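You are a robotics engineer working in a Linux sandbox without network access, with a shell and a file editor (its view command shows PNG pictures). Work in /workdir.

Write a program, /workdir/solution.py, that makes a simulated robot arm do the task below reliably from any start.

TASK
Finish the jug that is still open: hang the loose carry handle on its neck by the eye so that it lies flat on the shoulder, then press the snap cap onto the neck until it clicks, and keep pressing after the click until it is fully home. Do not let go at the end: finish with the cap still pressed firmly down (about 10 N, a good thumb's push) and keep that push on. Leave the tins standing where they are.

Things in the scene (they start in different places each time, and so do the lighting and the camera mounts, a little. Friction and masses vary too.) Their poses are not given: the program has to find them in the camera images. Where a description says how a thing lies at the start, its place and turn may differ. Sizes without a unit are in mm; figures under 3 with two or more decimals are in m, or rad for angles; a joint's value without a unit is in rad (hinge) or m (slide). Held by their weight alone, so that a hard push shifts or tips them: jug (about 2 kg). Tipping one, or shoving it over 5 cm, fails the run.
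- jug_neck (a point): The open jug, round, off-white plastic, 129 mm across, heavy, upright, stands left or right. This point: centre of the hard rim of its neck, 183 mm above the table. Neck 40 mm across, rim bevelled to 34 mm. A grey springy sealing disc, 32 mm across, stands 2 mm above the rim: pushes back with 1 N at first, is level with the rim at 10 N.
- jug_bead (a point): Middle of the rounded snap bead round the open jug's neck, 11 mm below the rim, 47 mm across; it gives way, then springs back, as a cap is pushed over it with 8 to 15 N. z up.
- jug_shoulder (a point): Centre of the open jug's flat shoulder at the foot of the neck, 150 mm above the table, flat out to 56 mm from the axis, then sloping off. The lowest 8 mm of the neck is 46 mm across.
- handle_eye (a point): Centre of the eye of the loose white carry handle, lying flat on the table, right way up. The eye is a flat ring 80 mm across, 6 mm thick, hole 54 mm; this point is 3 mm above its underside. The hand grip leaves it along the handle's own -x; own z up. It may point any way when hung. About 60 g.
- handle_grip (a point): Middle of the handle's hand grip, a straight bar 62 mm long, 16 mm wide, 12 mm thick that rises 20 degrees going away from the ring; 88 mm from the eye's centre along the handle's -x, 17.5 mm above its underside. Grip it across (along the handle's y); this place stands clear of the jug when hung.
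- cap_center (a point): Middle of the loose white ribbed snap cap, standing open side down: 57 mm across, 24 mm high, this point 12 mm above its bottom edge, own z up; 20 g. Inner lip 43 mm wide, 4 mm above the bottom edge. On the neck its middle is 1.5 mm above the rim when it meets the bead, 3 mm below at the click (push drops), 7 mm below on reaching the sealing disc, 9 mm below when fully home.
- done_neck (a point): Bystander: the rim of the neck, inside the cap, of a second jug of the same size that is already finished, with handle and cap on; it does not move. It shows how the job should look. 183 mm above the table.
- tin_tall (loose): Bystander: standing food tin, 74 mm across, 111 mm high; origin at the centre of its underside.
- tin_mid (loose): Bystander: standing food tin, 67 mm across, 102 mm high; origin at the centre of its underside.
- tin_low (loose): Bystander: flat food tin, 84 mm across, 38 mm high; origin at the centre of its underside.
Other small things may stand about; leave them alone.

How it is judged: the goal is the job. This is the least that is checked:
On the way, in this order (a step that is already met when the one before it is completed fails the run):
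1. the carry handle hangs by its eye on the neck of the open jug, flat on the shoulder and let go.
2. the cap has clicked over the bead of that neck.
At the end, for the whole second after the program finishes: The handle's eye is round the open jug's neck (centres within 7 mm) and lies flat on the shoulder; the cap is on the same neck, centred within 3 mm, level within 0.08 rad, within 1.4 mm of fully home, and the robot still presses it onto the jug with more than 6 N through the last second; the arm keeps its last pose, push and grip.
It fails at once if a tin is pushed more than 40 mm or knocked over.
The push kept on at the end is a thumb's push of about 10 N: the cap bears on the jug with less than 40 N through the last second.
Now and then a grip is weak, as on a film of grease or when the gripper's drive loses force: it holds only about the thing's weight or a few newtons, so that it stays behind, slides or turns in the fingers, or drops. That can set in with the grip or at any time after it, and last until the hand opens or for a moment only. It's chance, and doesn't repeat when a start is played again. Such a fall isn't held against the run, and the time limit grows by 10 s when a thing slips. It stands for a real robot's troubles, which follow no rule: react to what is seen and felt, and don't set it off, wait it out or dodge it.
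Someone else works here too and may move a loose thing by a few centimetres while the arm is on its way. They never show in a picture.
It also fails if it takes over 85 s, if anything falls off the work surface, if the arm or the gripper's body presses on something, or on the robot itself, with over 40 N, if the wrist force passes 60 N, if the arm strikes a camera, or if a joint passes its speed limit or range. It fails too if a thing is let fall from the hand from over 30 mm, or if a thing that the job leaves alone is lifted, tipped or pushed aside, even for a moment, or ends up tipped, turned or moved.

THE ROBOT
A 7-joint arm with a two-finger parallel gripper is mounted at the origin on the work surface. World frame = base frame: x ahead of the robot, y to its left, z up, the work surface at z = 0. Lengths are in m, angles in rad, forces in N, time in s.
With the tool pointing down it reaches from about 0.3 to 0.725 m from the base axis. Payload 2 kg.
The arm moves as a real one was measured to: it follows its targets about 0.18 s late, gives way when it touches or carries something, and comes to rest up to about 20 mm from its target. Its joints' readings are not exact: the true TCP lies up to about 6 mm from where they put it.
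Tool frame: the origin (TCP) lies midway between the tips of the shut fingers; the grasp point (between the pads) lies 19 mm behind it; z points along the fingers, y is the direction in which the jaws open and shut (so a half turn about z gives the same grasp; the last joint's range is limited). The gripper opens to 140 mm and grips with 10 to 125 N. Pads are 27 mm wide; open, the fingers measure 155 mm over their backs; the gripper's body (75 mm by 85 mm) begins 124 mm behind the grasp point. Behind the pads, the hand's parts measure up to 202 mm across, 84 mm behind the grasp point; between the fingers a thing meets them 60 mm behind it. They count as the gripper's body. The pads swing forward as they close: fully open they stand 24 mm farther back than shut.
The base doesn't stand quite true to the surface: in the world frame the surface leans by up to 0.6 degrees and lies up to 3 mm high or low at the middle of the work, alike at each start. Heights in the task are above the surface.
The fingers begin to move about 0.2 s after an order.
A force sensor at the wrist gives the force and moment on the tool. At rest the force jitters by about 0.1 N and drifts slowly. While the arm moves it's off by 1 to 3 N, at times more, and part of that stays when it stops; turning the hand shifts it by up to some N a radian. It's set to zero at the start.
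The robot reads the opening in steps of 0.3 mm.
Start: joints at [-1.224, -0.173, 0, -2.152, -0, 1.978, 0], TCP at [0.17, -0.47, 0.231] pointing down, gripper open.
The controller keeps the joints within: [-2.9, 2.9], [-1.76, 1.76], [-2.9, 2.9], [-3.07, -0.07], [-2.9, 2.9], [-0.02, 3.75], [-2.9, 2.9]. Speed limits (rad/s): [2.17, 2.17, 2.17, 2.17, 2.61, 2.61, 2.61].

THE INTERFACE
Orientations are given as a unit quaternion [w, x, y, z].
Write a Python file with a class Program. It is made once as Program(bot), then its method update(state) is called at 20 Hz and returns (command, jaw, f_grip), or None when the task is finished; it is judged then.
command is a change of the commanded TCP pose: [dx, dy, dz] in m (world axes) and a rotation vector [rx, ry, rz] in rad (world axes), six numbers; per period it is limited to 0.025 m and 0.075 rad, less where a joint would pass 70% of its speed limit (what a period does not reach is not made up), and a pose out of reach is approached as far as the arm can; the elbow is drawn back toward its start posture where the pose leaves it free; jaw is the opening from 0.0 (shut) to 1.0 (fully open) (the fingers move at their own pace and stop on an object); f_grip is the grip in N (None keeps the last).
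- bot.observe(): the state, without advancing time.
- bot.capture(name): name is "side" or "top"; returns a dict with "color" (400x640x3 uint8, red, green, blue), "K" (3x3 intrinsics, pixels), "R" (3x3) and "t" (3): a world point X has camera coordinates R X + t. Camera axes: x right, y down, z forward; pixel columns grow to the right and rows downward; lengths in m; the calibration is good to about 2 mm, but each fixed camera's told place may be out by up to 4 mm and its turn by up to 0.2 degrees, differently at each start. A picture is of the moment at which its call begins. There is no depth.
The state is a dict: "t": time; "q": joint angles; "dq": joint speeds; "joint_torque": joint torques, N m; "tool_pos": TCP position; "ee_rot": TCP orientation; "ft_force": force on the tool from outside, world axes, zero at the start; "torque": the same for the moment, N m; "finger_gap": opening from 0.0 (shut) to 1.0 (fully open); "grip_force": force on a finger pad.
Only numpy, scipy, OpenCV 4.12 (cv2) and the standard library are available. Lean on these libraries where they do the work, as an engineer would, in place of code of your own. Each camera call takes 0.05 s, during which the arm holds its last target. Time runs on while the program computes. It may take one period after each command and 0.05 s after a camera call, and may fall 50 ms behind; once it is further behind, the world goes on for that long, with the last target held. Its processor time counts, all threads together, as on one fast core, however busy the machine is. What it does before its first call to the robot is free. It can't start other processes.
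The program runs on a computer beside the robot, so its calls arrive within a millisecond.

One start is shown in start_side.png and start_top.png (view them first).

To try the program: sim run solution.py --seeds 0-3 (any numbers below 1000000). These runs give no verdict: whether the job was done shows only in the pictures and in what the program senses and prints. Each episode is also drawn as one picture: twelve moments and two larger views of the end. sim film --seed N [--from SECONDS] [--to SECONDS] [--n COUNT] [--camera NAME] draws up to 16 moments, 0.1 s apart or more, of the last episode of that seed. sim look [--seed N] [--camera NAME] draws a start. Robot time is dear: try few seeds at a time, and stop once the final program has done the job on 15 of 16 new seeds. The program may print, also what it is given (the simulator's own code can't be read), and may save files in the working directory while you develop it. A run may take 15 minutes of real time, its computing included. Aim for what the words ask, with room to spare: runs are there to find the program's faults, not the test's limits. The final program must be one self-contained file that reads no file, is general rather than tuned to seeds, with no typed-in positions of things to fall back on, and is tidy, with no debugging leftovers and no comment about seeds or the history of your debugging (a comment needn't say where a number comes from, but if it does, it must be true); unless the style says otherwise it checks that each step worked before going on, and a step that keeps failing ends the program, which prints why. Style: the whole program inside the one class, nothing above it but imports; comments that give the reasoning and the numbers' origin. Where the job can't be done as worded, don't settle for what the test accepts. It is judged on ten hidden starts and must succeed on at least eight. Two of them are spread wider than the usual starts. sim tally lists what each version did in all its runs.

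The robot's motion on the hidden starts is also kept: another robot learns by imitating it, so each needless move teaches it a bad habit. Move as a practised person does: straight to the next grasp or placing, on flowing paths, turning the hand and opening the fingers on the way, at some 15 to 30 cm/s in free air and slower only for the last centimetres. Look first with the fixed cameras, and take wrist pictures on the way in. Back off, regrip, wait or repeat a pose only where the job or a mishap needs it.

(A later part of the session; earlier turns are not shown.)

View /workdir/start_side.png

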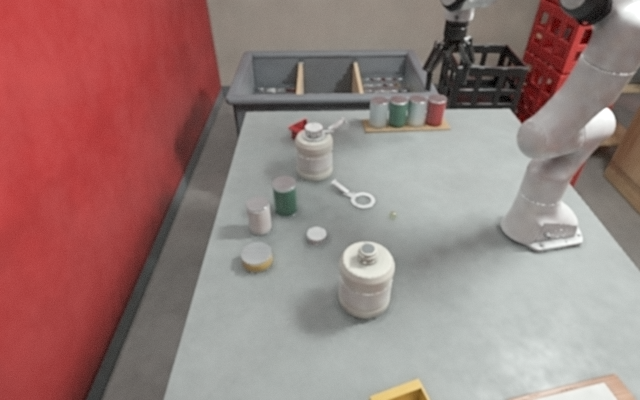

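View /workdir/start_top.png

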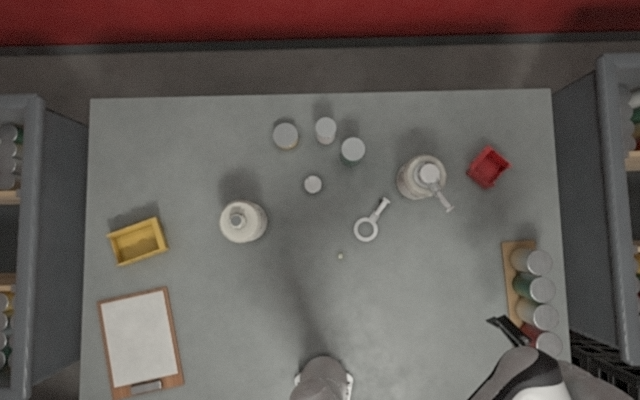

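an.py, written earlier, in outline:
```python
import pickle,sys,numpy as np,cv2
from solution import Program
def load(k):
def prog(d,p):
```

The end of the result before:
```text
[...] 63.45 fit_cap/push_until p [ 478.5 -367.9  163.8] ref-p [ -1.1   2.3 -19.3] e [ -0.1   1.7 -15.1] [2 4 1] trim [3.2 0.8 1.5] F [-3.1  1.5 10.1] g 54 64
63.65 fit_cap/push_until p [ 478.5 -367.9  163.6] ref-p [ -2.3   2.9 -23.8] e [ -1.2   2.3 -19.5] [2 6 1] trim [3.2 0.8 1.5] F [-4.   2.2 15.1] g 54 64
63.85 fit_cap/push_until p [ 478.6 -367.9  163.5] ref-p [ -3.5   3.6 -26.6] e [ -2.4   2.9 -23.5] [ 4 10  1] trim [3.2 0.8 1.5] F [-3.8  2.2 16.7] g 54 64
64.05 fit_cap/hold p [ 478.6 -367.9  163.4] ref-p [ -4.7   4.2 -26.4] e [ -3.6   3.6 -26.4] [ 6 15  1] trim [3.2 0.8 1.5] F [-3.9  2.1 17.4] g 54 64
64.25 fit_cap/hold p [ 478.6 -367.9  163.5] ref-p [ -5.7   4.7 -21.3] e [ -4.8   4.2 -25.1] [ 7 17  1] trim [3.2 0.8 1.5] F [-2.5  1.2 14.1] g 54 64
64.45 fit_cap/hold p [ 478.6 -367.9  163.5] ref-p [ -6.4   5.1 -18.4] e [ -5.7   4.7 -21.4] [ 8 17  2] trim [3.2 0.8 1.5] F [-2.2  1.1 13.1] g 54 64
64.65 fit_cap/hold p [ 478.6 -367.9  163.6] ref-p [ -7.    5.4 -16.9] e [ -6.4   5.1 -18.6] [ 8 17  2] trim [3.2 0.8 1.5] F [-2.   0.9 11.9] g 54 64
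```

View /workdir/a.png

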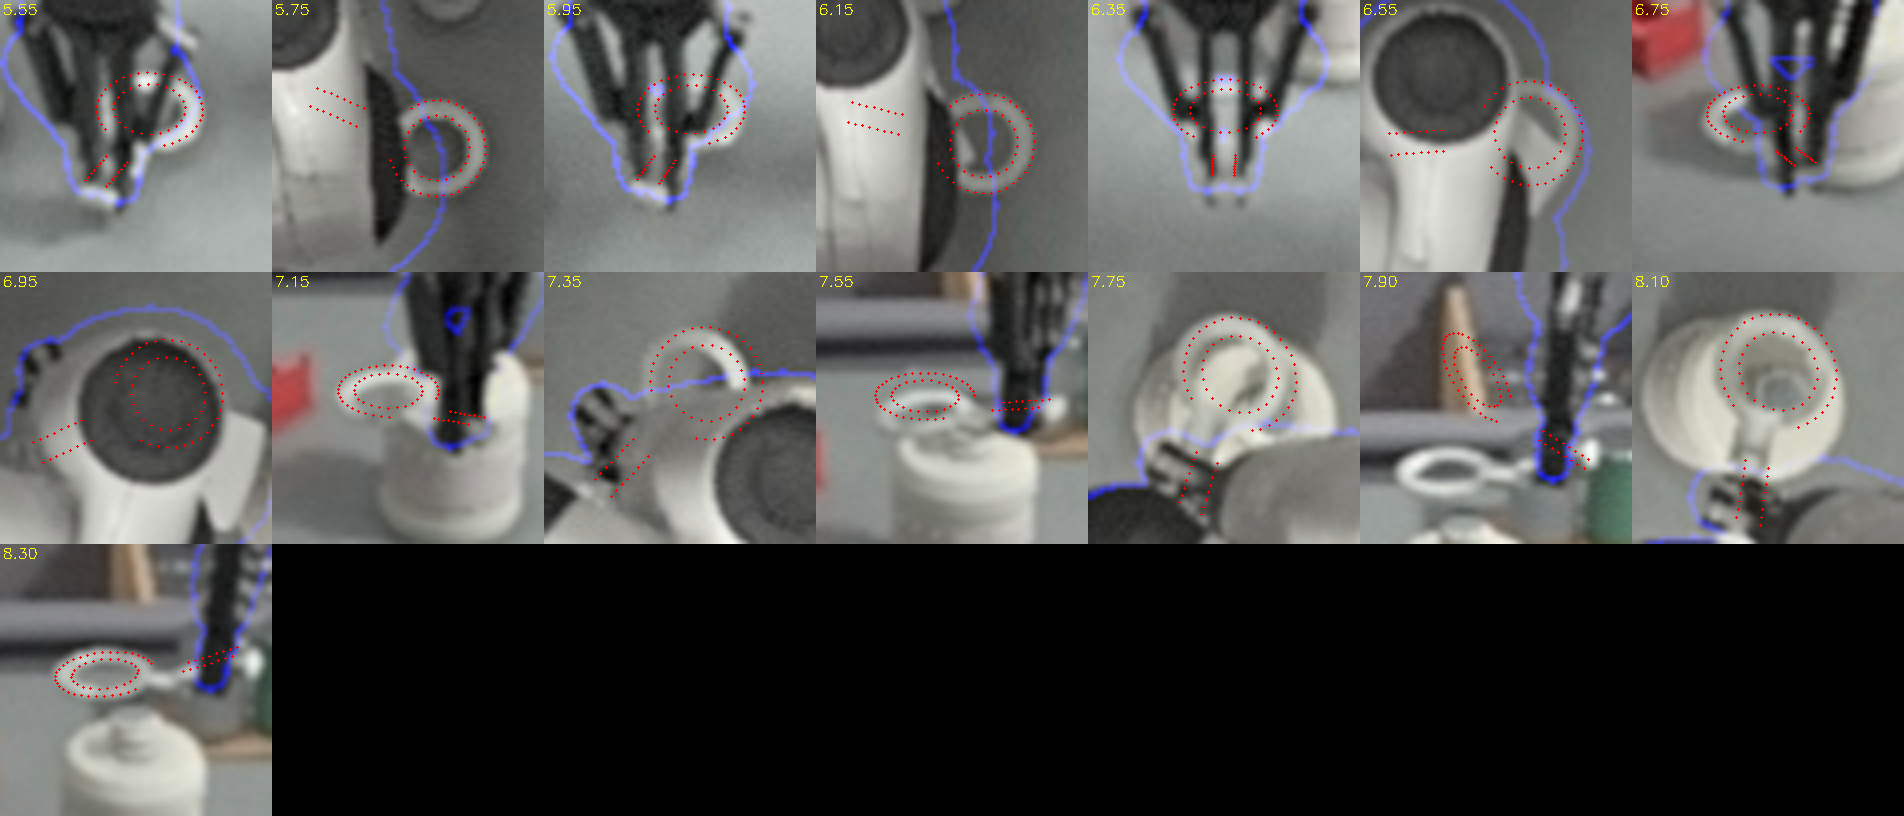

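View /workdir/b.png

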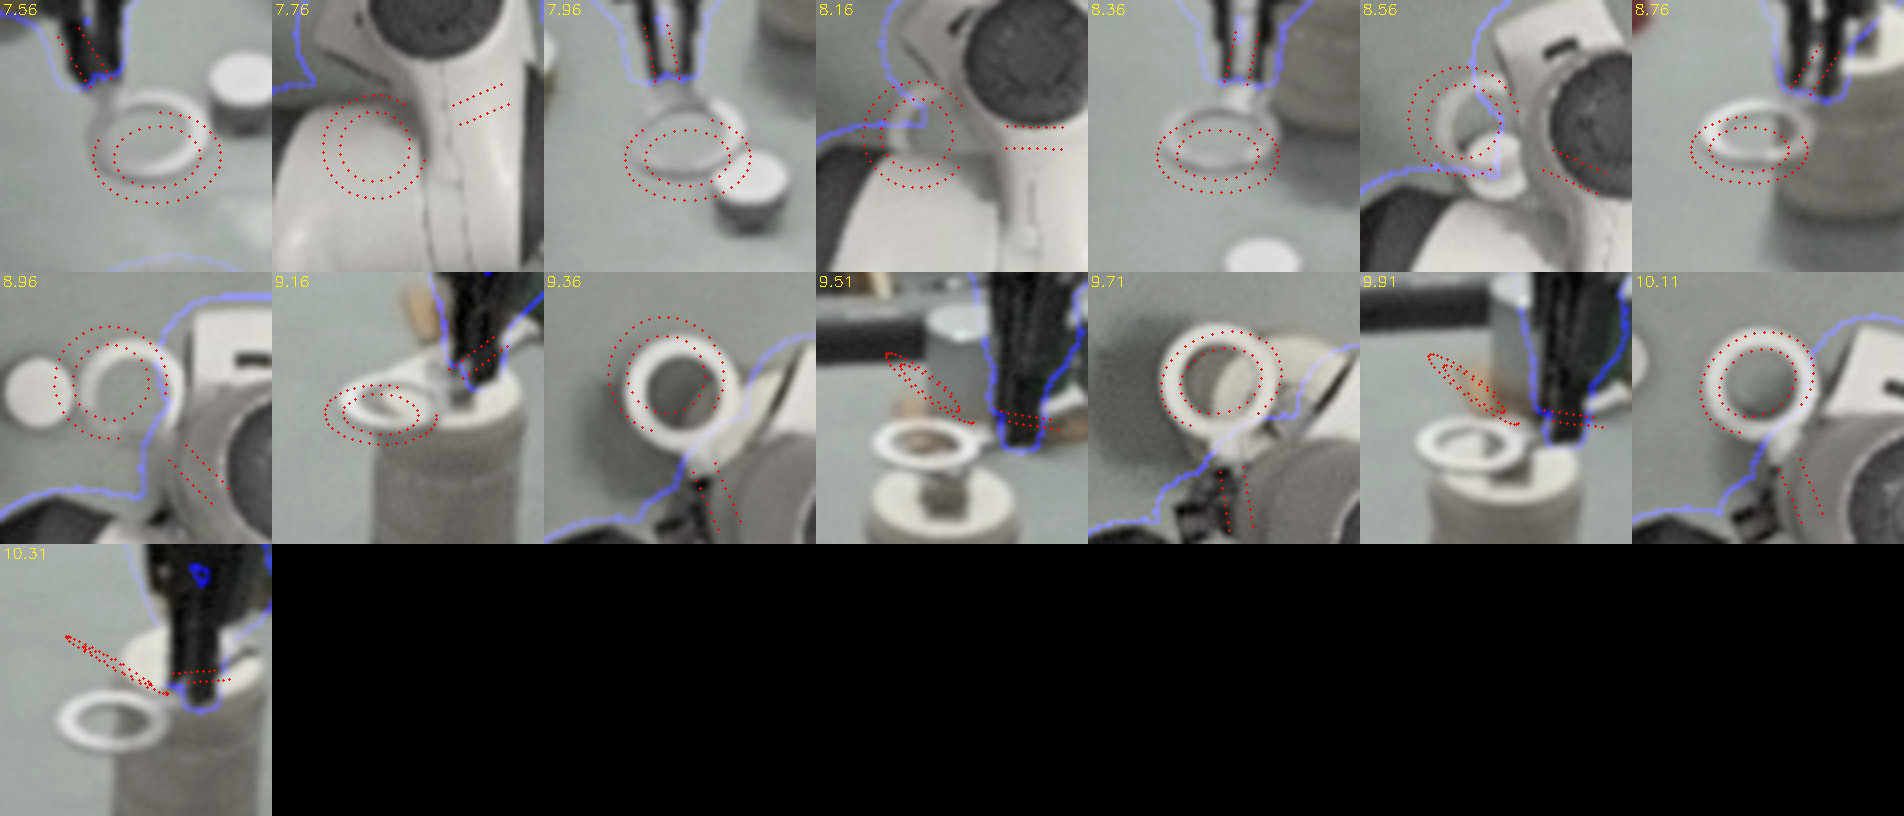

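```bash
cd /workdir; python3 an.py 449_-265 pic 2.8 5.5 a.png M; python3 an.py 481_-360 pic 58.5 70 b.png;  python3 an.py 481_-360 62.2 63.6 1; python3 an.py 481_-360 6.9 7.8 1 | cut -c1-60,130-; python3 - <<'E'
from an import *
import glob
for k,t in(('449_-265',3.5),('481_-360',2.3),('527_-353',1.9),('674_-206',1.9)):
    d=load(k);l=min(d['L'],key=lambda l:abs(l['st']['t']-t));g=[x for x in d['L'] if x['ph'].startswith('hang')][0];print(l['st']['tool_pos']*1000,g['st']['tool_pos']*1000,np.linalg.norm(l['st']['tool_pos']-g['st']['tool_pos']))
E
```

View /workdir/a.png

View /workdir/b.png

```text
62.20 fit_cap/push_until p [ 482.1 -367.4  179.8] ref-p [ 0.2 -1.  -5.4] e [ 0.2 -1.1 -0.3] [-5  1  0] trim [3.2 0.8 1.5] F [-0.2  0.4  2.9] g 55 46
62.25 fit_cap/push_until p [ 481.4 -367.7  179. ] ref-p [ 0.8 -0.8 -5.9] e [ 0.9 -0.8 -0.9] [-4 -1  0] trim [3.2 0.8 1.5] F [-1.4  0.2  3.3] g 54 63
62.30 fit_cap/push_until p [ 481.1 -367.8  178.8] ref-p [ 1.  -0.6 -6.9] e [ 1.2 -0.7 -2. ] [-4 -2  0] trim [3.2 0.8 1.5] F [-1.2  0.2  3.3] g 54 63
62.35 fit_cap/push_until p [ 481.  -367.9  178.7] ref-p [ 1.  -0.5 -8. ] e [ 1.3 -0.6 -3.2] [-4 -2  1] trim [3.2 0.8 1.5] F [-1.2  0.5  3.9] g 54 63
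62.40 fit_cap/push_until p [ 480.9 -367.9  178.4] ref-p [ 1.  -0.4 -9. ] e [ 1.3 -0.5 -4.2] [-3 -2  1] trim [3.2 0.8 1.5] F [-1.3  0.7  4.9] g 54 63
62.45 fit_cap/push_until p [ 480.7 -368.   178.1] ref-p [  1.1  -0.3 -10. ] e [ 1.4 -0.5 -5.2] [-3 -2  1] trim [3.2 0.8 1.5] F [-1.4  0.9  6. ] g 54 63
62.50 fit_cap/push_until p [ 480.7 -368.   178. ] ref-p [  1.   -0.2 -11.1] e [ 1.4 -0.4 -6.3] [-3 -2  1] trim [3.2 0.8 1.5] F [-1.9  1.2  7. ] g 54 63
62.55 fit_cap/push_until p [ 480.7 -368.   177.9] ref-p [  0.8  -0.1 -12.2] e [ 1.3 -0.4 -7.5] [-4 -2  1] trim [3.2 0.8 1.5] F [-2.   1.2  7.8] g 54 63
62.60 fit_cap/push_until p [ 480.7 -368.   177.8] ref-p [  0.6   0.  -13.4] e [ 1.1 -0.3 -8.6] [-4 -2  1] trim [3.2 0.8 1.5] F [-2.2  1.4  8.5] g 54 64
62.65 fit_cap/push_until p [ 480.7 -368.   177.7] ref-p [  0.4   0.1 -14.5] e [ 1.  -0.2 -9.8] [-4 -2  1] trim [3.2 0.8 1.5] F [-2.4  1.6  9.7] g 54 64
62.70 fit_cap/push_until p [ 480.7 -368.   177.6] ref-p [  0.2   0.2 -15.7] e [  0.9  -0.1 -10.9] [-3 -2  1] trim [3.2 0.8 1.5] F [-2.7  1.6 10.3] g 54 64
62.75 fit_cap/push_until p [ 480.7 -368.   177.4] ref-p [  0.    0.4 -16.8] e [  0.7  -0.  -12. ] [-4 -2  1] trim [3.2 0.8 1.5] F [-2.8  1.8 11.1] g 54 64
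62.80 fit_cap/push_until p [ 480.6 -368.   177.3] ref-p [ -0.1   0.5 -17.9] e [  0.6   0.1 -13.2] [-3 -2  1] trim [3.2 0.8 1.5] F [-2.9  2.  12. ] g 54 64
62.85 fit_cap/push_until p [ 480.5 -368.   177.1] ref-p [ -0.2   0.7 -19. ] e [  0.5   0.2 -14.2] [-3 -2  1] trim [3.2 0.8 1.5] F [-3.1  1.7 12.3] g 54 64
62.90 fit_cap/push_until p [ 480.  -368.   176.6] ref-p [  0.1   0.8 -19.7] e [  0.9   0.3 -14.9] [-4 -3  1] trim [3.2 0.8 1.5] F [-3.3  1.6 10.2] g 54 64
62.95 fit_cap/push_until p [ 478.9 -367.8  174.3] ref-p [  1.    0.6 -18.7] e [  1.7   0.2 -13.9] [-4 -5  1] trim [3.2 0.8 1.5] F [-1.3  0.4  2.7] g 54 63
63.00 fit_cap/push_until p [ 479.  -367.8  171.7] ref-p [  0.6   0.9 -17.2] e [  1.4   0.4 -12.5] [-3 -3  1] trim [3.2 0.8 1.5] F [-3.8  2.7 14.4] g 54 64
63.05 fit_cap/push_until p [ 478.8 -367.7  171.1] ref-p [  0.6   0.9 -17.8] e [  1.4   0.4 -13.2] [-2 -3  1] trim [3.2 0.8 1.5] F [-3.5  2.  11.6] g 54 64
63.10 fit_cap/push_until p [ 478.7 -367.6  170.8] ref-p [  0.4   0.9 -18.8] e [  1.3   0.4 -14.1] [-2 -3  1] trim [3.2 0.8 1.5] F [-3.5  2.  12.1] g 54 64
63.15 fit_cap/push_until p [ 478.5 -367.6  170.4] ref-p [  0.4   1.1 -19.7] e [  1.3   0.5 -15. ] [-3 -3  1] trim [3.2 0.8 1.5] F [-3.5  2.1 11.6] g 54 64
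63.20 fit_cap/push_until p [ 478.  -367.5  169.5] ref-p [  0.6   1.1 -20. ] e [  1.5   0.5 -15.3] [-3 -3  1] trim [3.2 0.8 1.5] F [-2.7  1.3  6.9] g 54 63
63.25 fit_cap/push_until p [ 476.8 -367.1  166.6] ref-p [  1.7   0.7 -18.3] e [  2.6   0.3 -13.6] [-4 -5  1] trim [3.2 0.8 1.5] F [-2.2  0.4  1.3] g 54 63
63.30 fit_cap/push_until p [ 477.2 -367.4  163.5] ref-p [  0.9   1.4 -15.2] e [  1.9   0.8 -11.7] [-1 -2  1] trim [3.2 0.8 1.5] F [-8.   5.9 25.4] g 54 65
63.35 fit_cap/push_until p [ 478.1 -367.8  164.4] ref-p [ -0.2   1.9 -17.4] e [  0.7   1.3 -13.7] [1 1 1] trim [3.2 0.8 1.5] F [-2.   1.1  7.1] g 54 63
63.40 fit_cap/push_until p [ 478.5 -367.9  163.7] ref-p [ -0.8   2.2 -18. ] e [  0.1   1.6 -14. ] [2 3 1] trim [3.2 0.8 1.5] F [-4.1  2.5 13.7] g 54 64
63.45 fit_cap/push_until p [ 478.5 -367.9  163.8] ref-p [ -1.1   2.3 -19.3] e [ -0.1   1.7 -15.1] [2 4 1] trim [3.2 0.8 1.5] F [-3.1  1.5 10.1] g 54 64
63.50 fit_cap/push_until p [ 478.5 -368.   163.7] ref-p [ -1.4   2.5 -20.5] e [ -0.4   1.9 -16.1] [2 4 1] trim [3.2 0.8 1.5] F [-3.8  2.1 13.2] g 54 64
63.55 fit_cap/push_until p [ 478.5 -368.   163.7] ref-p [ -1.7   2.6 -21.7] e [ -0.7   2.  -17.2] [2 4 1] trim [3.2 0.8 1.5] F [-3.7  2.1 13.8] g 54 64
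63.60 fit_cap/push_until p [ 478.5 -367.9  163.7] ref-p [ -2.    2.8 -22.8] e [ -0.9   2.2 -18.3] [2 5 1] trim [3.2 0.8 1.5] F [-4.1  2.2 14.3] g 54 64
6.90 hang_handle/travel p [ 526.  -124.1  177.8] ref-p [-26..  -2.2 -1.7] g 14 50
6.95 hang_handle/travel p [ 520.6 -133.3  182.4] ref-p [-28..5 -1.6 -0.5] g 14 50
7.05 hang_handle/travel p [ 509.  -152.4  192.1] ref-p [-24..1 -1.9 -1.7] g 14 50
7.10 hang_handle/travel p [ 503.6 -161.9  197.1] ref-p [-26..4 -1.5 -1.7] g 14 50
7.15 hang_handle/travel p [ 498.4 -170.9  201.9] ref-p [-28..8 -1.  -0.6] g 14 49
7.25 hang_handle/travel p [ 487.  -189.5  211.1] ref-p [-24..3 -2.6 -0.3] g 13 56
7.30 hang_handle/travel p [ 481.3 -199.   215.4] ref-p [-26..1 -3.9  0.1] g 13 56
7.35 hang_handle/travel p [ 475.7 -208.   219.3] ref-p [-27..3 -1.9 -2. ] g 13 56
7.45 hang_handle/travel p [ 463.6 -227.2  227.7] ref-p [-22..7 -1.2  0.3] g 13 56
7.50 hang_handle/travel p [ 458.2 -236.8  232. ] ref-p [-24..8 -2.2  0. ] g 13 56
7.55 hang_handle/travel p [ 453.1 -245.9  236.2] ref-p [-25.[-1.4 -3.4 -0.5] g 13 56
7.65 hang_handle/travel p [ 442.5 -265.1  244.4] ref-p [-20..2 -2.5  0.4] g 13 56
7.70 hang_handle/travel p [ 437.6 -274.3  248.1] ref-p [-21.[-1.3 -2.3 -0.7] g 13 56
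7.75 handle_down/travel p [ 433.6 -283.6  251.2] ref-p [-16.[ 1.7 -2.8  0.4] g 13 56
[587.8   6.4 203.7] [698.7 118.8   6.1] 0.25302043372445765
[ 440.8 -126.8  144.9] [631.6  81.3   5.6] 0.3148303835030012
[ 400.  -222.6  149.3] [538.9 -85.7   5.4] 0.24233734526993445
[ 396.4 -260.6  131.5] [ 466.2 -194.1    5.4] 0.1587726107984017
```

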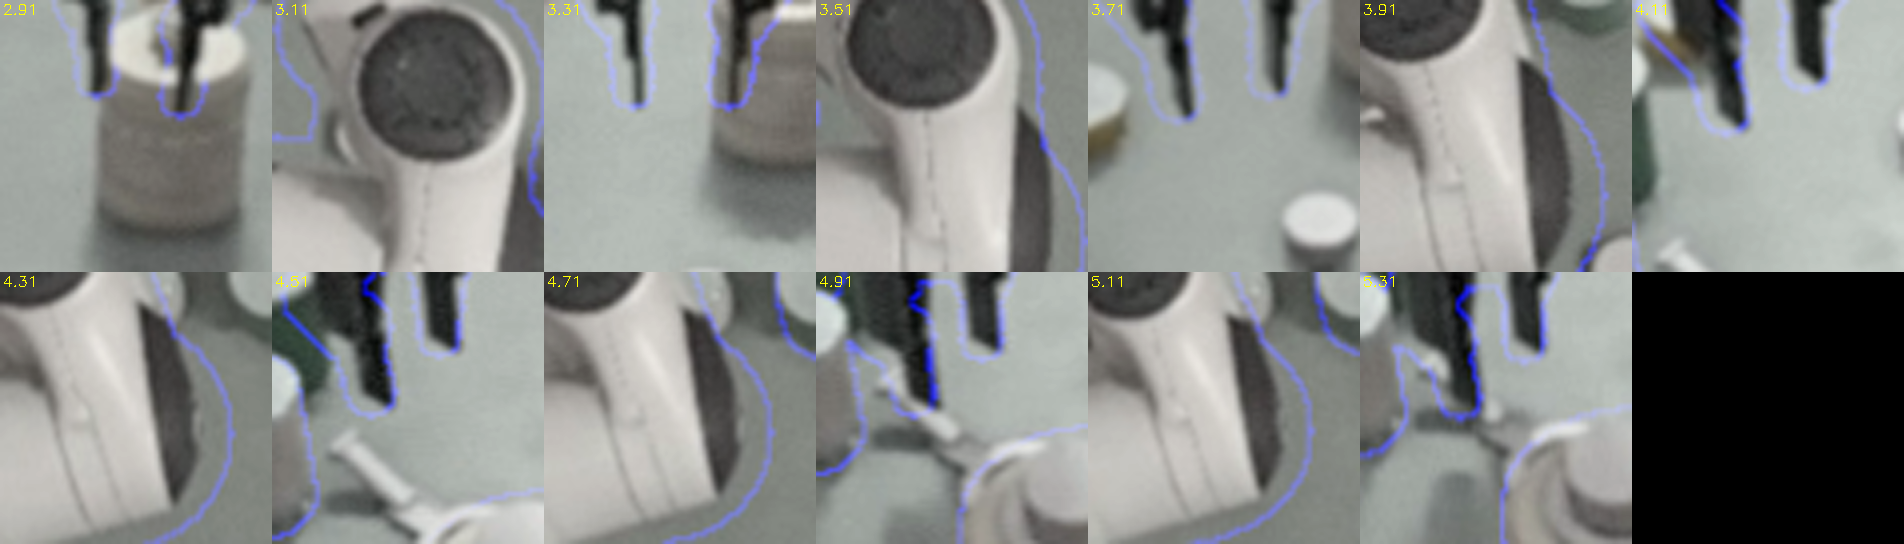

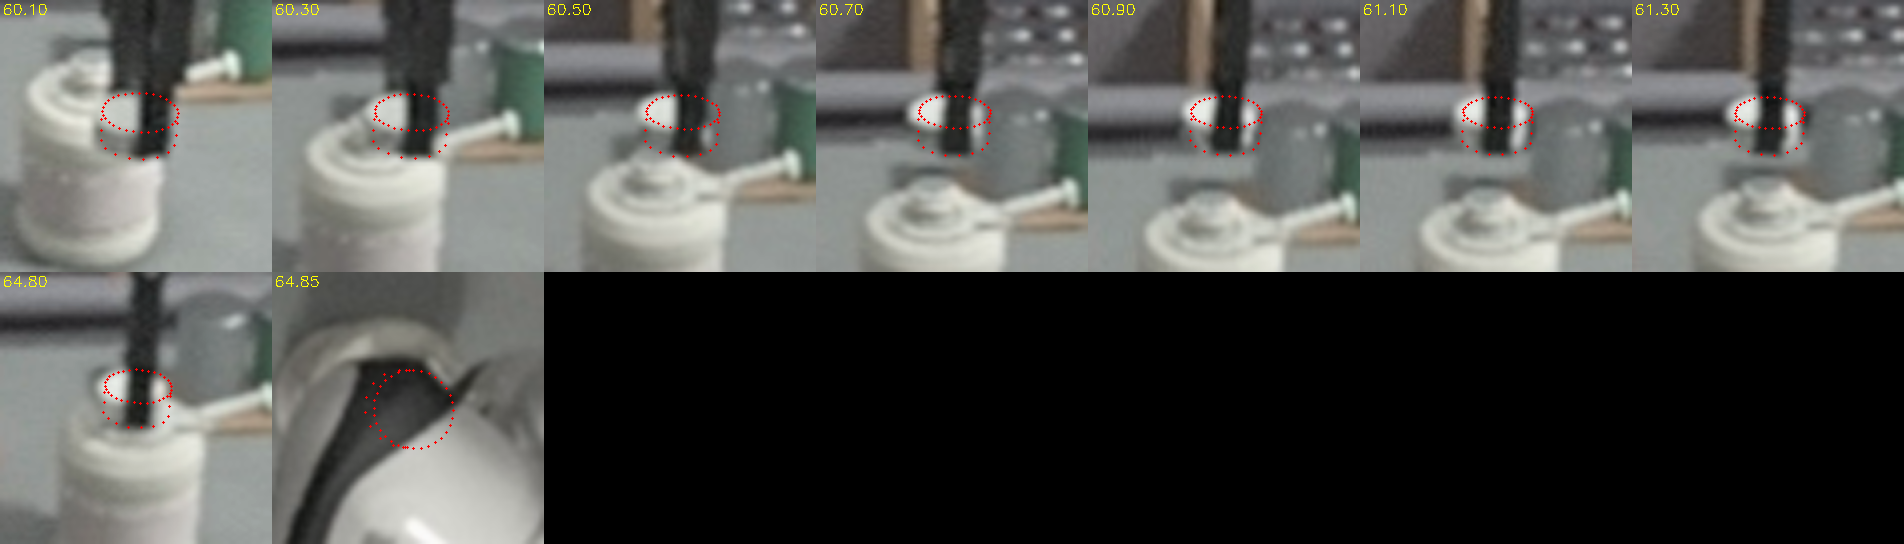

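```bash
cd /workdir && wc -l solution.py && sed -n 1,480p solution.py
```

```bash
cd /workdir && sed -n 481,1000p solution.py
```

```bash
cd /workdir && cat mkdev.py ed.py replay.py an.py; ls data; sim tally
```

```text
970 solution.py
import collections
import itertools

import cv2
import numpy as np
from scipy.linalg import block_diag
from scipy.spatial.transform import Rotation
from scipy.special import comb


class Program:
    """Hang the carry handle on the open jug, then press the snap cap home and hold it there.

    Things are found by fitting their known outlines to edges in the two fixed cameras. Cameras
    and arm disagree by more than the neck's clearance, so what is carried is measured against
    the neck on the way there, and the last millimetres are felt with the wrist sensor.

    The job is a generator that yields once per control period. A pose of the hand is
    [x, y, z, yaw, pitch], the pitch being about the jaw axis; that of a thing is [x, y, z, yaw].
    The hand frame sits at the TCP with z up and y along the jaws.
    """

    class Failed(Exception):
        """A step keeps failing; the message says which."""

    PERIOD = 0.05
    TRIES = 4

    # Sizes from the task description.
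    SHOULDER, RIM = 0.150, 0.183
    EYE_TO_GRIP = 0.088
    CAP_ON_BEAD, CAP_HOME = 0.1725, 0.162           # heights of the cap's bottom edge
    FULL_GAP = 0.140

    AREA = np.array([[0.22, -0.56], [0.88, 0.56]])  # the table in front of the robot, x and y
    CELL = 0.003                                    # search grid: a pixel of the top camera

    # Speeds hold between pictures; with a picture every fourth period the arm makes 3/4 of them.
    CRUISE, CREEP, TURN = 0.33, 0.08, 1.3           # m/s, m/s, rad/s
    ACCEL, BRAKE = 0.7, 0.45                        # m/s^2
    SEAT_PUSH = 17.0    # more than the 15 N at which the stiffest bead gives way
    HOLD_PUSH = 11.0    # the seal is level at 10 N; the rest is room for sensor drift

    # The arm's links as modified DH rows: a, d, sine of the twist.
    LINKS = ((0, .333, 0), (0, 0, -1), (0, .316, 1), (.0825, 0, 1),
             (-.0825, .384, -1), (0, 0, 1), (.088, 0, 1))
    # What of the arm can hide things: link number, the two ends of a rod in its frame, radius.
    RODS = ((3, (0, 0, -.3), (0, 0, 0), .075), (4, (0, 0, -.05), (0, 0, .05), .075),
            (5, (0, 0, -.33), (0, .01, -.2), .068), (5, (0, .05, -.2), (0, .085, 0), .048),
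            (5, (0, -.01, 0), (0, .075, 0), .06), (6, (0, 0, 0), (.088, 0, 0), .052),
            (7, (0, 0, -.045), (0, 0, .19), .05), (7, (.03, .05, .08), (.05, .03, .08), .036))
    LAG = 0.18
    # Fitted to logged moves: the arm acts as springs on its joints plus one on its flange
    # (N m/rad, N/m), working against joint friction and a slight sag of the shoulder (N m).
    JOINT_SPRING = np.diag([40, 30, 50, 25, 35, 25, 10])
    FLANGE_SPRING = np.diag([400, 400, 400, 15, 15, 15])
    FRICTION = np.array([1.0, 1.3, 0.7, 0.95, 0.8, 0.85, 0.45])
    SAG = np.array([0, -1.25, 0, 0, 0, 0, 0])
    FLANGE = 0.244      # above the TCP
    SENSOR = 0.33       # likewise: the point about which moments are read, estimated from presses
    MAX_TRIM = np.array([.02] * 3 + [.05] * 3)
    # Joint steps under the controller's 70 % cut-off, so that no command is cut short.
    JOINT_STEP = 0.62 * PERIOD * np.array([2.17] * 4 + [2.61] * 3)
    WRIST_RANGE = 2.65  # of 2.9, leaving room for the elbow's drift

    def __init__(self, bot):
        self.bot = bot
        self.state = bot.observe()
        self.make_outlines()
        self.shifts = {}                            # corrections to the cameras' places

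        position, turn = self.hand()
        self.ref = np.r_[position, np.arctan2(turn[1, 0], turn[0, 0]), 0.0]     # pose wanted now
        self.midway, self.expected = self.ref.copy(), self.ref.copy()
        self.sent = position, Rotation.from_matrix(turn)
        self.trim, self.sliding = np.zeros(6), np.zeros(7)
        self.gap, self.squeeze = self.FULL_GAP, 50.0
        self.wrenches, self.zero, self.touching = collections.deque(maxlen=5), np.zeros(6), False

        # Kalman filter over the bias (where the cameras see the TCP, less where the joints put
        # it) and the held thing's place and attitude in the hand.
        self.bias, self.held = np.zeros(3), (np.zeros(3), np.eye(3))
        self.cov = self.spread(.005, .005, .003, *[0] * 6)
        self.hung, self.hung_seen = None, False     # the handle's pose on the jug
        self.steps = self.job()

    def update(self, state):
        # Where the arm should be by now: its target, seen through the lag in two stages.
        for _ in range(round((state["t"] - self.state["t"]) / 0.01)):
            self.midway += (self.ref - self.midway) * 0.02 / self.LAG
            self.expected += (self.midway - self.expected) * 0.02 / self.LAG
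        self.state = state
        self.wrenches.append(np.r_[state["ft_force"], state["torque"]])
        try:
            next(self.steps)
        except StopIteration:
            return None
        except self.Failed as why:
            self.say(f"stopped: {why}")
            return None
        return self.servo(), self.gap / self.FULL_GAP, self.squeeze

    def say(self, text):
        print(f"{self.state['t']:5.1f} s  {text}")

    # ------------------------------------------------------------------ the job

    def job(self):
        self.survey()
        mishaps = 0
        while True:
            if self.hung is None:
                if (yield from self.pick_handle()) and (yield from self.hang_handle()):
                    continue
            elif (yield from self.pick_cap()) and (yield from self.fit_cap()):
                return
            mishaps += 1
            if mishaps > self.TRIES:
                raise self.Failed(f"the {'handle' if self.hung is None else 'cap'} will not go on")
            yield from self.look_again()

    def pick_handle(self):
        """Grip the bar across, with the half turn of the hand that needs least turning in all."""
        options = []
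        for half_turns, full_turns in itertools.product(range(-3, 4), range(-2, 3)):
            first = self.things["handle"][3] + half_turns * np.pi
            wish = self.hang_yaw + half_turns * np.pi + full_turns * 2 * np.pi
            last = self.wrist_limited(wish, self.neck)
            if first == self.wrist_limited(first, self.grip_of(self.things["handle"])):
                # The cap is then picked and fitted at the same yaw, if the wrist allows.
                cost = (abs(first - self.ref[3]) + abs(last - first) + 20 * abs(last - wish)
                        + 3 * abs(last - self.wrist_limited(last, self.things["cap"])))
                options.append((cost, half_turns * np.pi, last))
        _, flip, self.neck_yaw = min(options)

        def aim():
            # Fingertips 7 mm above the table put the pads round the whole height of the bar.
            handle = self.things["handle"]
            return np.r_[(self.grip_of(handle) - self.bias)[:2], 0.007, handle[3] + flip, 0]

        self.gap, self.squeeze = 0.056, 50.0
        return (yield from self.grasp("handle", aim, 0.016, self.spin(-flip)))

    def hang_handle(self):
        """Lower the eye over the neck until the shoulder is felt, and let go."""
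        picked_at, nudge = self.ref.copy(), np.zeros(3)

        def aim():
            # If the handle has turned a little in the fingers, the hand leans to level it.
            pitch = -self.droop() * np.sign(self.held[1][0, 0]) * (abs(self.droop()) > 0.05)
            seat = self.neck + nudge + [0, 0, self.SHOULDER] - self.bias
            return np.r_[seat - self.spin(self.neck_yaw, pitch) @ self.held[0], self.neck_yaw, pitch]

        watch = self.watch_held_handle()
        gate = self.RIM + 0.002 - self.SHOULDER
        end = yield from self.travel(aim, gate + 0.022, watch, self.load(self.handle_outline))
        for attempt in range(self.TRIES):
            if end == "there":
                end = yield from self.lower(aim, gate, watch, past=0.012)
            if end != "touch":
                break
            touched = self.state["tool_pos"]
            # A light push lets the bevel and the bead guide an eye that is a little off.
            yield from self.push_until(3.0, floor=aim()[2] - 0.012)
            height = self.state["tool_pos"][2] - aim()[2]
            # The eye can catch on the rim, the bead or, 8 mm up, the neck's foot. So low a stop
            # that is still there after a correction is the shoulder, misjudged by the cameras.
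            if height < (0.010 if attempt else 0.006):
                break
            self.say(f"the eye has caught on the neck, {height * 1000:.0f} mm too high")
            toward = yield from self.feel_for_neck()
            nudge[:2] += toward * (0.005 if height > 0.015 else 0.002)
            end = yield from self.straight(aim() + [0, 0, height + 0.008, 0, 0], watch)
        else:
            end = "caught"
        if end != "touch":
            self.say(f"the handle has not reached the shoulder: {end}")
            if end != "dropped":
                yield from self.put_handle_down(picked_at, watch)
            return False

        # Whatever the hand had to give way is aiming error, which the cap should not repeat.
        # An eye that slid over the bead was off by its 3.5 mm of play on top of that.
        slid = self.state["tool_pos"] - touched
        if slid[2] < -0.012 and np.hypot(*slid[:2]) > 0.001:
            nudge[:2] += slid[:2] * (1 + 0.0035 / np.hypot(*slid[:2]))
        self.bias -= nudge
        heading = self.hand()[1] @ self.held[1][:, 0]
        self.hung = np.r_[self.neck[:2], self.SHOULDER, np.arctan2(heading[1], heading[0])]
        self.hung_seen = False
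        self.say(f"handle on the shoulder {height * 1000:.1f} {nudge * 1000}")
        yield from self.let_go(0.05)
        return True

    def put_handle_down(self, picked_at, watch):
        """Lay the handle back where it lay, to grip it afresh."""
        forward = np.r_[self.heading(picked_at[3]) * np.cos(picked_at[3] - self.things["handle"][3]), 0, 0]
        length = self.EYE_TO_GRIP + 0.040

        def rolled(angle):
            """The hand's pose with the eye's far edge on the table and the grip raised by `angle`."""
            return picked_at + length * ((1 - np.cos(angle)) * forward + [0, 0, np.sin(angle), 0, 0])

        def aim():
            return rolled(np.clip(self.droop(), 0, np.pi / 2))

        drops = (mishap if mishap == "dropped" else None for mishap in watch)
        if (yield from self.travel(aim, 0.0, drops, self.load(self.handle_outline), stop=True)) == "dropped":
            return
        self.squeeze = 10.0     # the lightest grip lets it turn between the pads
        self.tare()
        start = np.clip(self.droop(), 0, np.pi / 2)
        for u in np.linspace(0, 1, 8 + int(25 * start)):
            self.ref = rolled(start * (1 - u * u * (3 - 2 * u)))
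            yield
            if self.wrench()[2] > 15:
                self.touching = True
                break
        yield from self.let_go(0.056)

    def pick_cap(self):
        """Grip the cap with the jaws turned as at the neck, unless a neighbour is in the way."""
        self.gap, self.squeeze = 0.090, 60.0
        yaws = self.wrist_limited(self.neck_yaw + np.linspace(-1.6, 1.6, 33), self.things["cap"])
        room = self.clearance(np.c_[np.tile(self.things["cap"][:3], (len(yaws), 1)), yaws])
        yaw = yaws[np.argmax(np.minimum(room, 0.04) - 0.008 * abs(yaws - self.neck_yaw))]

        def aim():
            # The tips end 8 mm above the cap's edge, which keeps them off the handle at the end.
            return np.r_[self.things["cap"][:2] - self.bias[:2], 0.005, yaw, 0]

        return (yield from self.grasp("cap", aim, 0.057, np.eye(3)))

    def fit_cap(self):
        """Set the cap on the neck, press it over the bead and keep the push on."""
        nudge = np.zeros(3)

        def aim():
            seat = self.neck + nudge + [0, 0, self.CAP_ON_BEAD] - self.bias
            return np.r_[seat - self.spin(self.neck_yaw) @ self.held[0], self.neck_yaw, 0]

        watch = self.watch_held_cap()
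        gate = self.RIM + 0.002 - self.CAP_ON_BEAD
        end = yield from self.travel(aim, gate + 0.024, watch, self.load(self.circle(0.0285, 0)))
        for _ in range(self.TRIES):
            if end == "there":
                end = yield from self.lower(aim, gate, watch, past=0.012)
            if end == "dropped":
                self.say("the cap has slipped out of the fingers")
                return False
            if end == "touch":
                # Well below the home height it is the fingers that have slid down the cap.
                firm, stroke = yield from self.push_until(self.SEAT_PUSH, floor=aim()[2] - 0.019)
                self.say(f"firm {firm} click {stroke * 1000:.1f} {(self.state['tool_pos'][2] - aim()[2]) * 1000:.1f}")
                # From the crest of the bead to the hard rim the hand travels 8 to 9 mm.
                if firm and 0.0065 < stroke < 0.0115 and (yield from self.hold()):
                    return True
                if firm and not stroke and self.state["tool_pos"][2] > aim()[2] + 0.002:
                    self.say("the cap has caught on the rim")
                    nudge[:2] += 0.006 * (yield from self.feel_for_neck())
                    end = yield from self.straight(aim() + [0, 0, gate + 0.008, 0, 0], watch)
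                    continue
            self.say("the fingers have slid on the cap; pressing it from above instead")
            self.bias -= nudge
            return (yield from self.press_from_above())
        raise self.Failed("the cap keeps catching on the rim")

    def press_from_above(self):
        """Leave the cap on the neck and push it home with the shut fingertips."""
        top = np.r_[self.neck[:2] - self.bias[:2], self.CAP_HOME + 0.024, self.neck_yaw, 0]
        yield from self.let_go(0.072)
        yield from self.straight(top + [0, 0, 0.036, 0, 0], speed=0.08)
        self.gap = 0.0
        for _ in range(20):
            if self.opening() > 0.004:
                yield
        if (yield from self.lower(lambda: top, 0.024, itertools.repeat(None), past=0.012)) != "touch":
            self.say("the cap is not on the neck")
            return False
        firm, _ = yield from self.push_until(self.SEAT_PUSH, floor=top[2] - 0.012)
        # No bead bears that push, and caught on the rim the cap would stand 17 mm higher or more.
        if not (firm and self.state["tool_pos"][2] < top[2] + 0.010 and (yield from self.hold())):
            raise self.Failed("the cap does not go home")
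        return True

    def grasp(self, name, aim, width, attitude):
        """Go to a thing on the table, following it if it is moved, and close on it."""
        watch = self.watch_table(name)
        yield from self.travel(aim, 0.05, watch)
        if name == "cap" and not self.hung_seen:
            self.say("the handle has not been seen on the jug")
            return False
        if (yield from self.lower(aim, 0.03, watch, touch=4.0, tolerance=0.005)) == "touch":
            self.relax()
            if self.state["tool_pos"][2] > aim()[2] + 0.008:
                self.say(f"the fingers have come down on the {name}")
                return False
            # That was the table: leave room for the pads to swing forward.
            self.say("table")
            yield from self.straight(self.ref + [0, 0, 0.004, 0, 0])
        self.gap = 0.0
        for _ in range(30):
            yield
            if self.state["grip_force"] > 0.6 * self.squeeze or self.opening() < width / 2:
                break
        # The pads give by up to 4 mm under the grip.
        if not -0.007 < self.opening() - width < 0.003:
            self.say(f"missed the {name}: the jaws closed to {self.opening() * 1000:.0f} mm")
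            yield from self.let_go(width + 0.035)
            return False
        self.start_tracking(self.things[name][:3], attitude)
        return True

    def let_go(self, gap):
        free = min(gap, self.opening() + 0.015) - 0.002
        self.gap = gap
        if self.touching:
            self.relax()
        for _ in range(20):
            if self.opening() < free:
                yield

    def look_again(self):
        """After a mishap find the thing that is due, drawing back only as far as that needs."""
        self.gap = max(self.gap, 0.056)
        for bearing in (None, np.arctan2(self.ref[1], self.ref[0]), -1.0, 1.0):
            if bearing is None:
                # Clear of the table; meanwhile a fallen thing comes to rest.
                pose = self.ref.copy()
                pose[2] = max(pose[2] + 0.04, 0.10)
                yield from self.straight(pose, speed=0.1)
            else:
                spot = 0.38 * self.heading(bearing)
                pose = np.r_[spot[:2], 0.26, self.wrist_limited(self.ref[3], spot), 0]
                yield from self.travel(lambda: pose, 0.0, stop=True)
            self.hung_seen, views = False, []
            for camera in ("top", "side"):
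                shot = self.shoot(camera)
                self.check_hung(shot)
                views.append(self.view(shot, "table", np.r_[self.ref[:2], 0]))
            name = "cap" if self.hung_seen else "handle"
            for view in views:
                pose = self.refine(view, name, self.locate([view], name, *self.AREA)[0])
                match, visible = np.sum([self.match(each, name, [pose]) for each in views], axis=(0, 2))
                self.say(f"{name} {pose} {match} {visible}")
                if visible > 0.8 and match > 0.65 * visible and 0.28 < np.hypot(*pose[:2]) < 0.8:
                    self.things[name] = pose
                    self.hung = self.hung if self.hung_seen else None
                    return
        raise self.Failed(f"the {name} is not to be seen lying flat within reach")

    # ------------------------------------------------------------------ feeling

    def push_until(self, force, floor):
        """Lean on until `force` is borne without giving way, but not below the height `floor`.

        Returns whether it is borne, and how far the hand has come since a click (0 without one).
        """
        pushes, heights, crest = [], [], None
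        for _ in range(160):
            pushes.append(self.wrench()[2])
            heights.append(self.state["tool_pos"][2])
            if heights[-1] < floor:
                break
            # At the click the loaded arm jumps ahead faster than it is being driven.
            jumped = len(heights) > 6 and heights[-4] - heights[-1] > 0.0045 and min(pushes[-7:-4]) > 5
            if jumped and (crest is None or heights[-5] < crest - 0.004):
                crest = heights[-5]
            if len(heights) > 2 and min(pushes[-3:]) > force and np.ptp(heights[-3:]) < 0.001:
                return True, 0.0 if crest is None else crest - heights[-1]
            # The arm is a spring of about 0.6 N/mm: 25 mm/s raises the push by 15 N/s.
            self.lean(np.clip(0.005 * (force + 2 - pushes[-1]), 0, 0.025))
            yield
        return False, 0.0

    def hold(self):
        """Ease off to the push that is to stay on. False if the hand sinks meanwhile."""
        seated, steady = self.state["tool_pos"][2], 0
        for _ in range(100):
            lack = self.HOLD_PUSH - self.wrench()[2]
            steady = steady + 1 if abs(lack) < 1.0 else 0
            if self.state["tool_pos"][2] < seated - 0.0015:
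                break
            if steady > 3:
                self.say(f"cap home and held with {self.wrench()[2]:.1f} N")
                return True
            self.lean(np.clip(0.006 * lack, -0.03, 0.025))
            yield
        return False

    def feel_for_neck(self):
        """The direction of the neck from the held thing: the side on which that rests on it."""
        for _ in range(self.wrenches.maxlen):
            yield
        wrench = np.mean(self.wrenches, axis=0) - self.zero
        arm = self.hand()[1] @ (self.held[0] - [0, 0, self.SENSOR])
        moment = wrench[3:] - np.cross(arm, wrench[:3])
        side = np.array([-moment[1], moment[0]]) / max(wrench[2], 1.0)
        self.say(f"resting at {side * 1000} {wrench}")
        self.relax()
        return side / max(np.linalg.norm(side), 0.01)

    def lean(self, speed):
        """Press further down while giving way sideways, so that the neck can centre the load."""
        self.ref[:2] += 0.0015 * self.PERIOD * np.clip(self.wrench()[:2], -5, 5)
        self.ref[2] -= speed * self.PERIOD

    def relax(self):
        """Take the push off by putting the target where the hand is."""
        self.ref[:3] = self.midway[:3] = self.expected[:3] = self.state["tool_pos"]
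        self.touching = False

    def tare(self):
        self.zero = np.mean(self.wrenches, axis=0)

    def wrench(self):
        return self.wrenches[-1] - self.zero

    # ------------------------------------------------------------------ watching on the way
    # A watcher is a generator that is stepped once per period and yields a mishap or None.
    # A picture holds the arm for a period, so it takes one only every third step.

    def watch_table(self, name):
        """Follow a thing on the table, which someone may shift while the hand is on its way."""
        start = self.state["tool_pos"]
        for camera in itertools.cycle(("top", "side")):
            yield from (None, None, None)
            if self.state["tool_pos"][2] > 0.03:
                shot = self.shoot(camera)
                # Once the hand is well away from the hung handle, see that it has stayed on.
                if name == "cap" and np.linalg.norm(self.state["tool_pos"] - start) > 0.08:
                    self.check_hung(shot)
                self.follow(shot, name)

    def follow(self, shot, name):
        old = self.things[name]
        view = self.view(shot, "table", old[:3])
        new = self.locate([view], name, old[:2] - 0.06, old[:2] + 0.06, old[3])[0]
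        (was, now), (was_visible, visible) = self.match(view, name, [old, new])
        # A partly hidden match counts only if the old place is seen to be empty.
        vacated = was_visible > 0.35 and was < 0.4 * was_visible
        if now > was + 0.25 and (now > 0.66 or vacated and now > max(0.6 * visible, 0.35)):
            self.things[name] = new = self.refine(view, name, new)
            self.say(f"the {name} has moved by {np.linalg.norm(new[:2] - old[:2]) * 1000:.0f} mm")

    def check_hung(self, shot):
        """Note the handle as hung if its grip sticks out from the neck as it does when flat."""
        if not self.hung_seen:
            eye = self.neck + [0, 0, self.SHOULDER]
            yaw, score = self.find_bar([self.view(shot, "neck", eye)], eye)
            self.dbg = score
            if score > 0.75:
                self.hung, self.hung_seen = np.r_[eye, yaw], True

    def watch_held_handle(self):
        """Keep track of the eye in the hand, and notice when the handle turns or drops."""
        for camera in itertools.cycle(("top", "side")):
            for _ in range(3):
                yield "dropped" if self.opening() < 0.006 else "turned" if abs(self.droop()) > 0.45 else None
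            self.track_handle(self.shoot(camera))

    def track_handle(self, shot):
        position, turn = self.hand()
        view = self.view(shot, "neck", position + turn @ self.held[0])
        pivot = np.array([0, 0, 0.011])             # the middle of the bar, between the pads
        angles = np.linspace(-1.7, 1.7, 69)
        swings = self.spin(0, angles)
        places = pivot + swings @ (self.held[0] - pivot)
        scores, _ = self.contrast(view, self.ring_outline, position + self.bias + places @ turn.T,
                                  turn @ swings @ self.held[1])
        best = np.argmax(scores)
        # From above, a small swing cannot be told from an error of place.
        clear = abs(angles[best]) > (0.5 if shot["camera"] == "top" else 0.12)
        if clear and scores[best] > max(scores[len(angles) // 2] + 0.25, 0.45):
            self.held = places[best], swings[best] @ self.held[1]
            self.cov += self.spread(0, 0, 0, .004, 0, .004, 0, .05, 0)
            self.say(f"the handle has turned in the fingers, to {self.droop():.2f} rad")
        # The bias changes along the way, and the handle may creep round between the pads.
        creep = np.r_[0, 0, 0, np.cross([0, 1, 0], self.held[0] - pivot), 0, 1, 0]
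        self.cov += self.spread(.0007, .0007, .0005, *[0] * 6) + np.outer(creep, creep) * 0.006 ** 2
```

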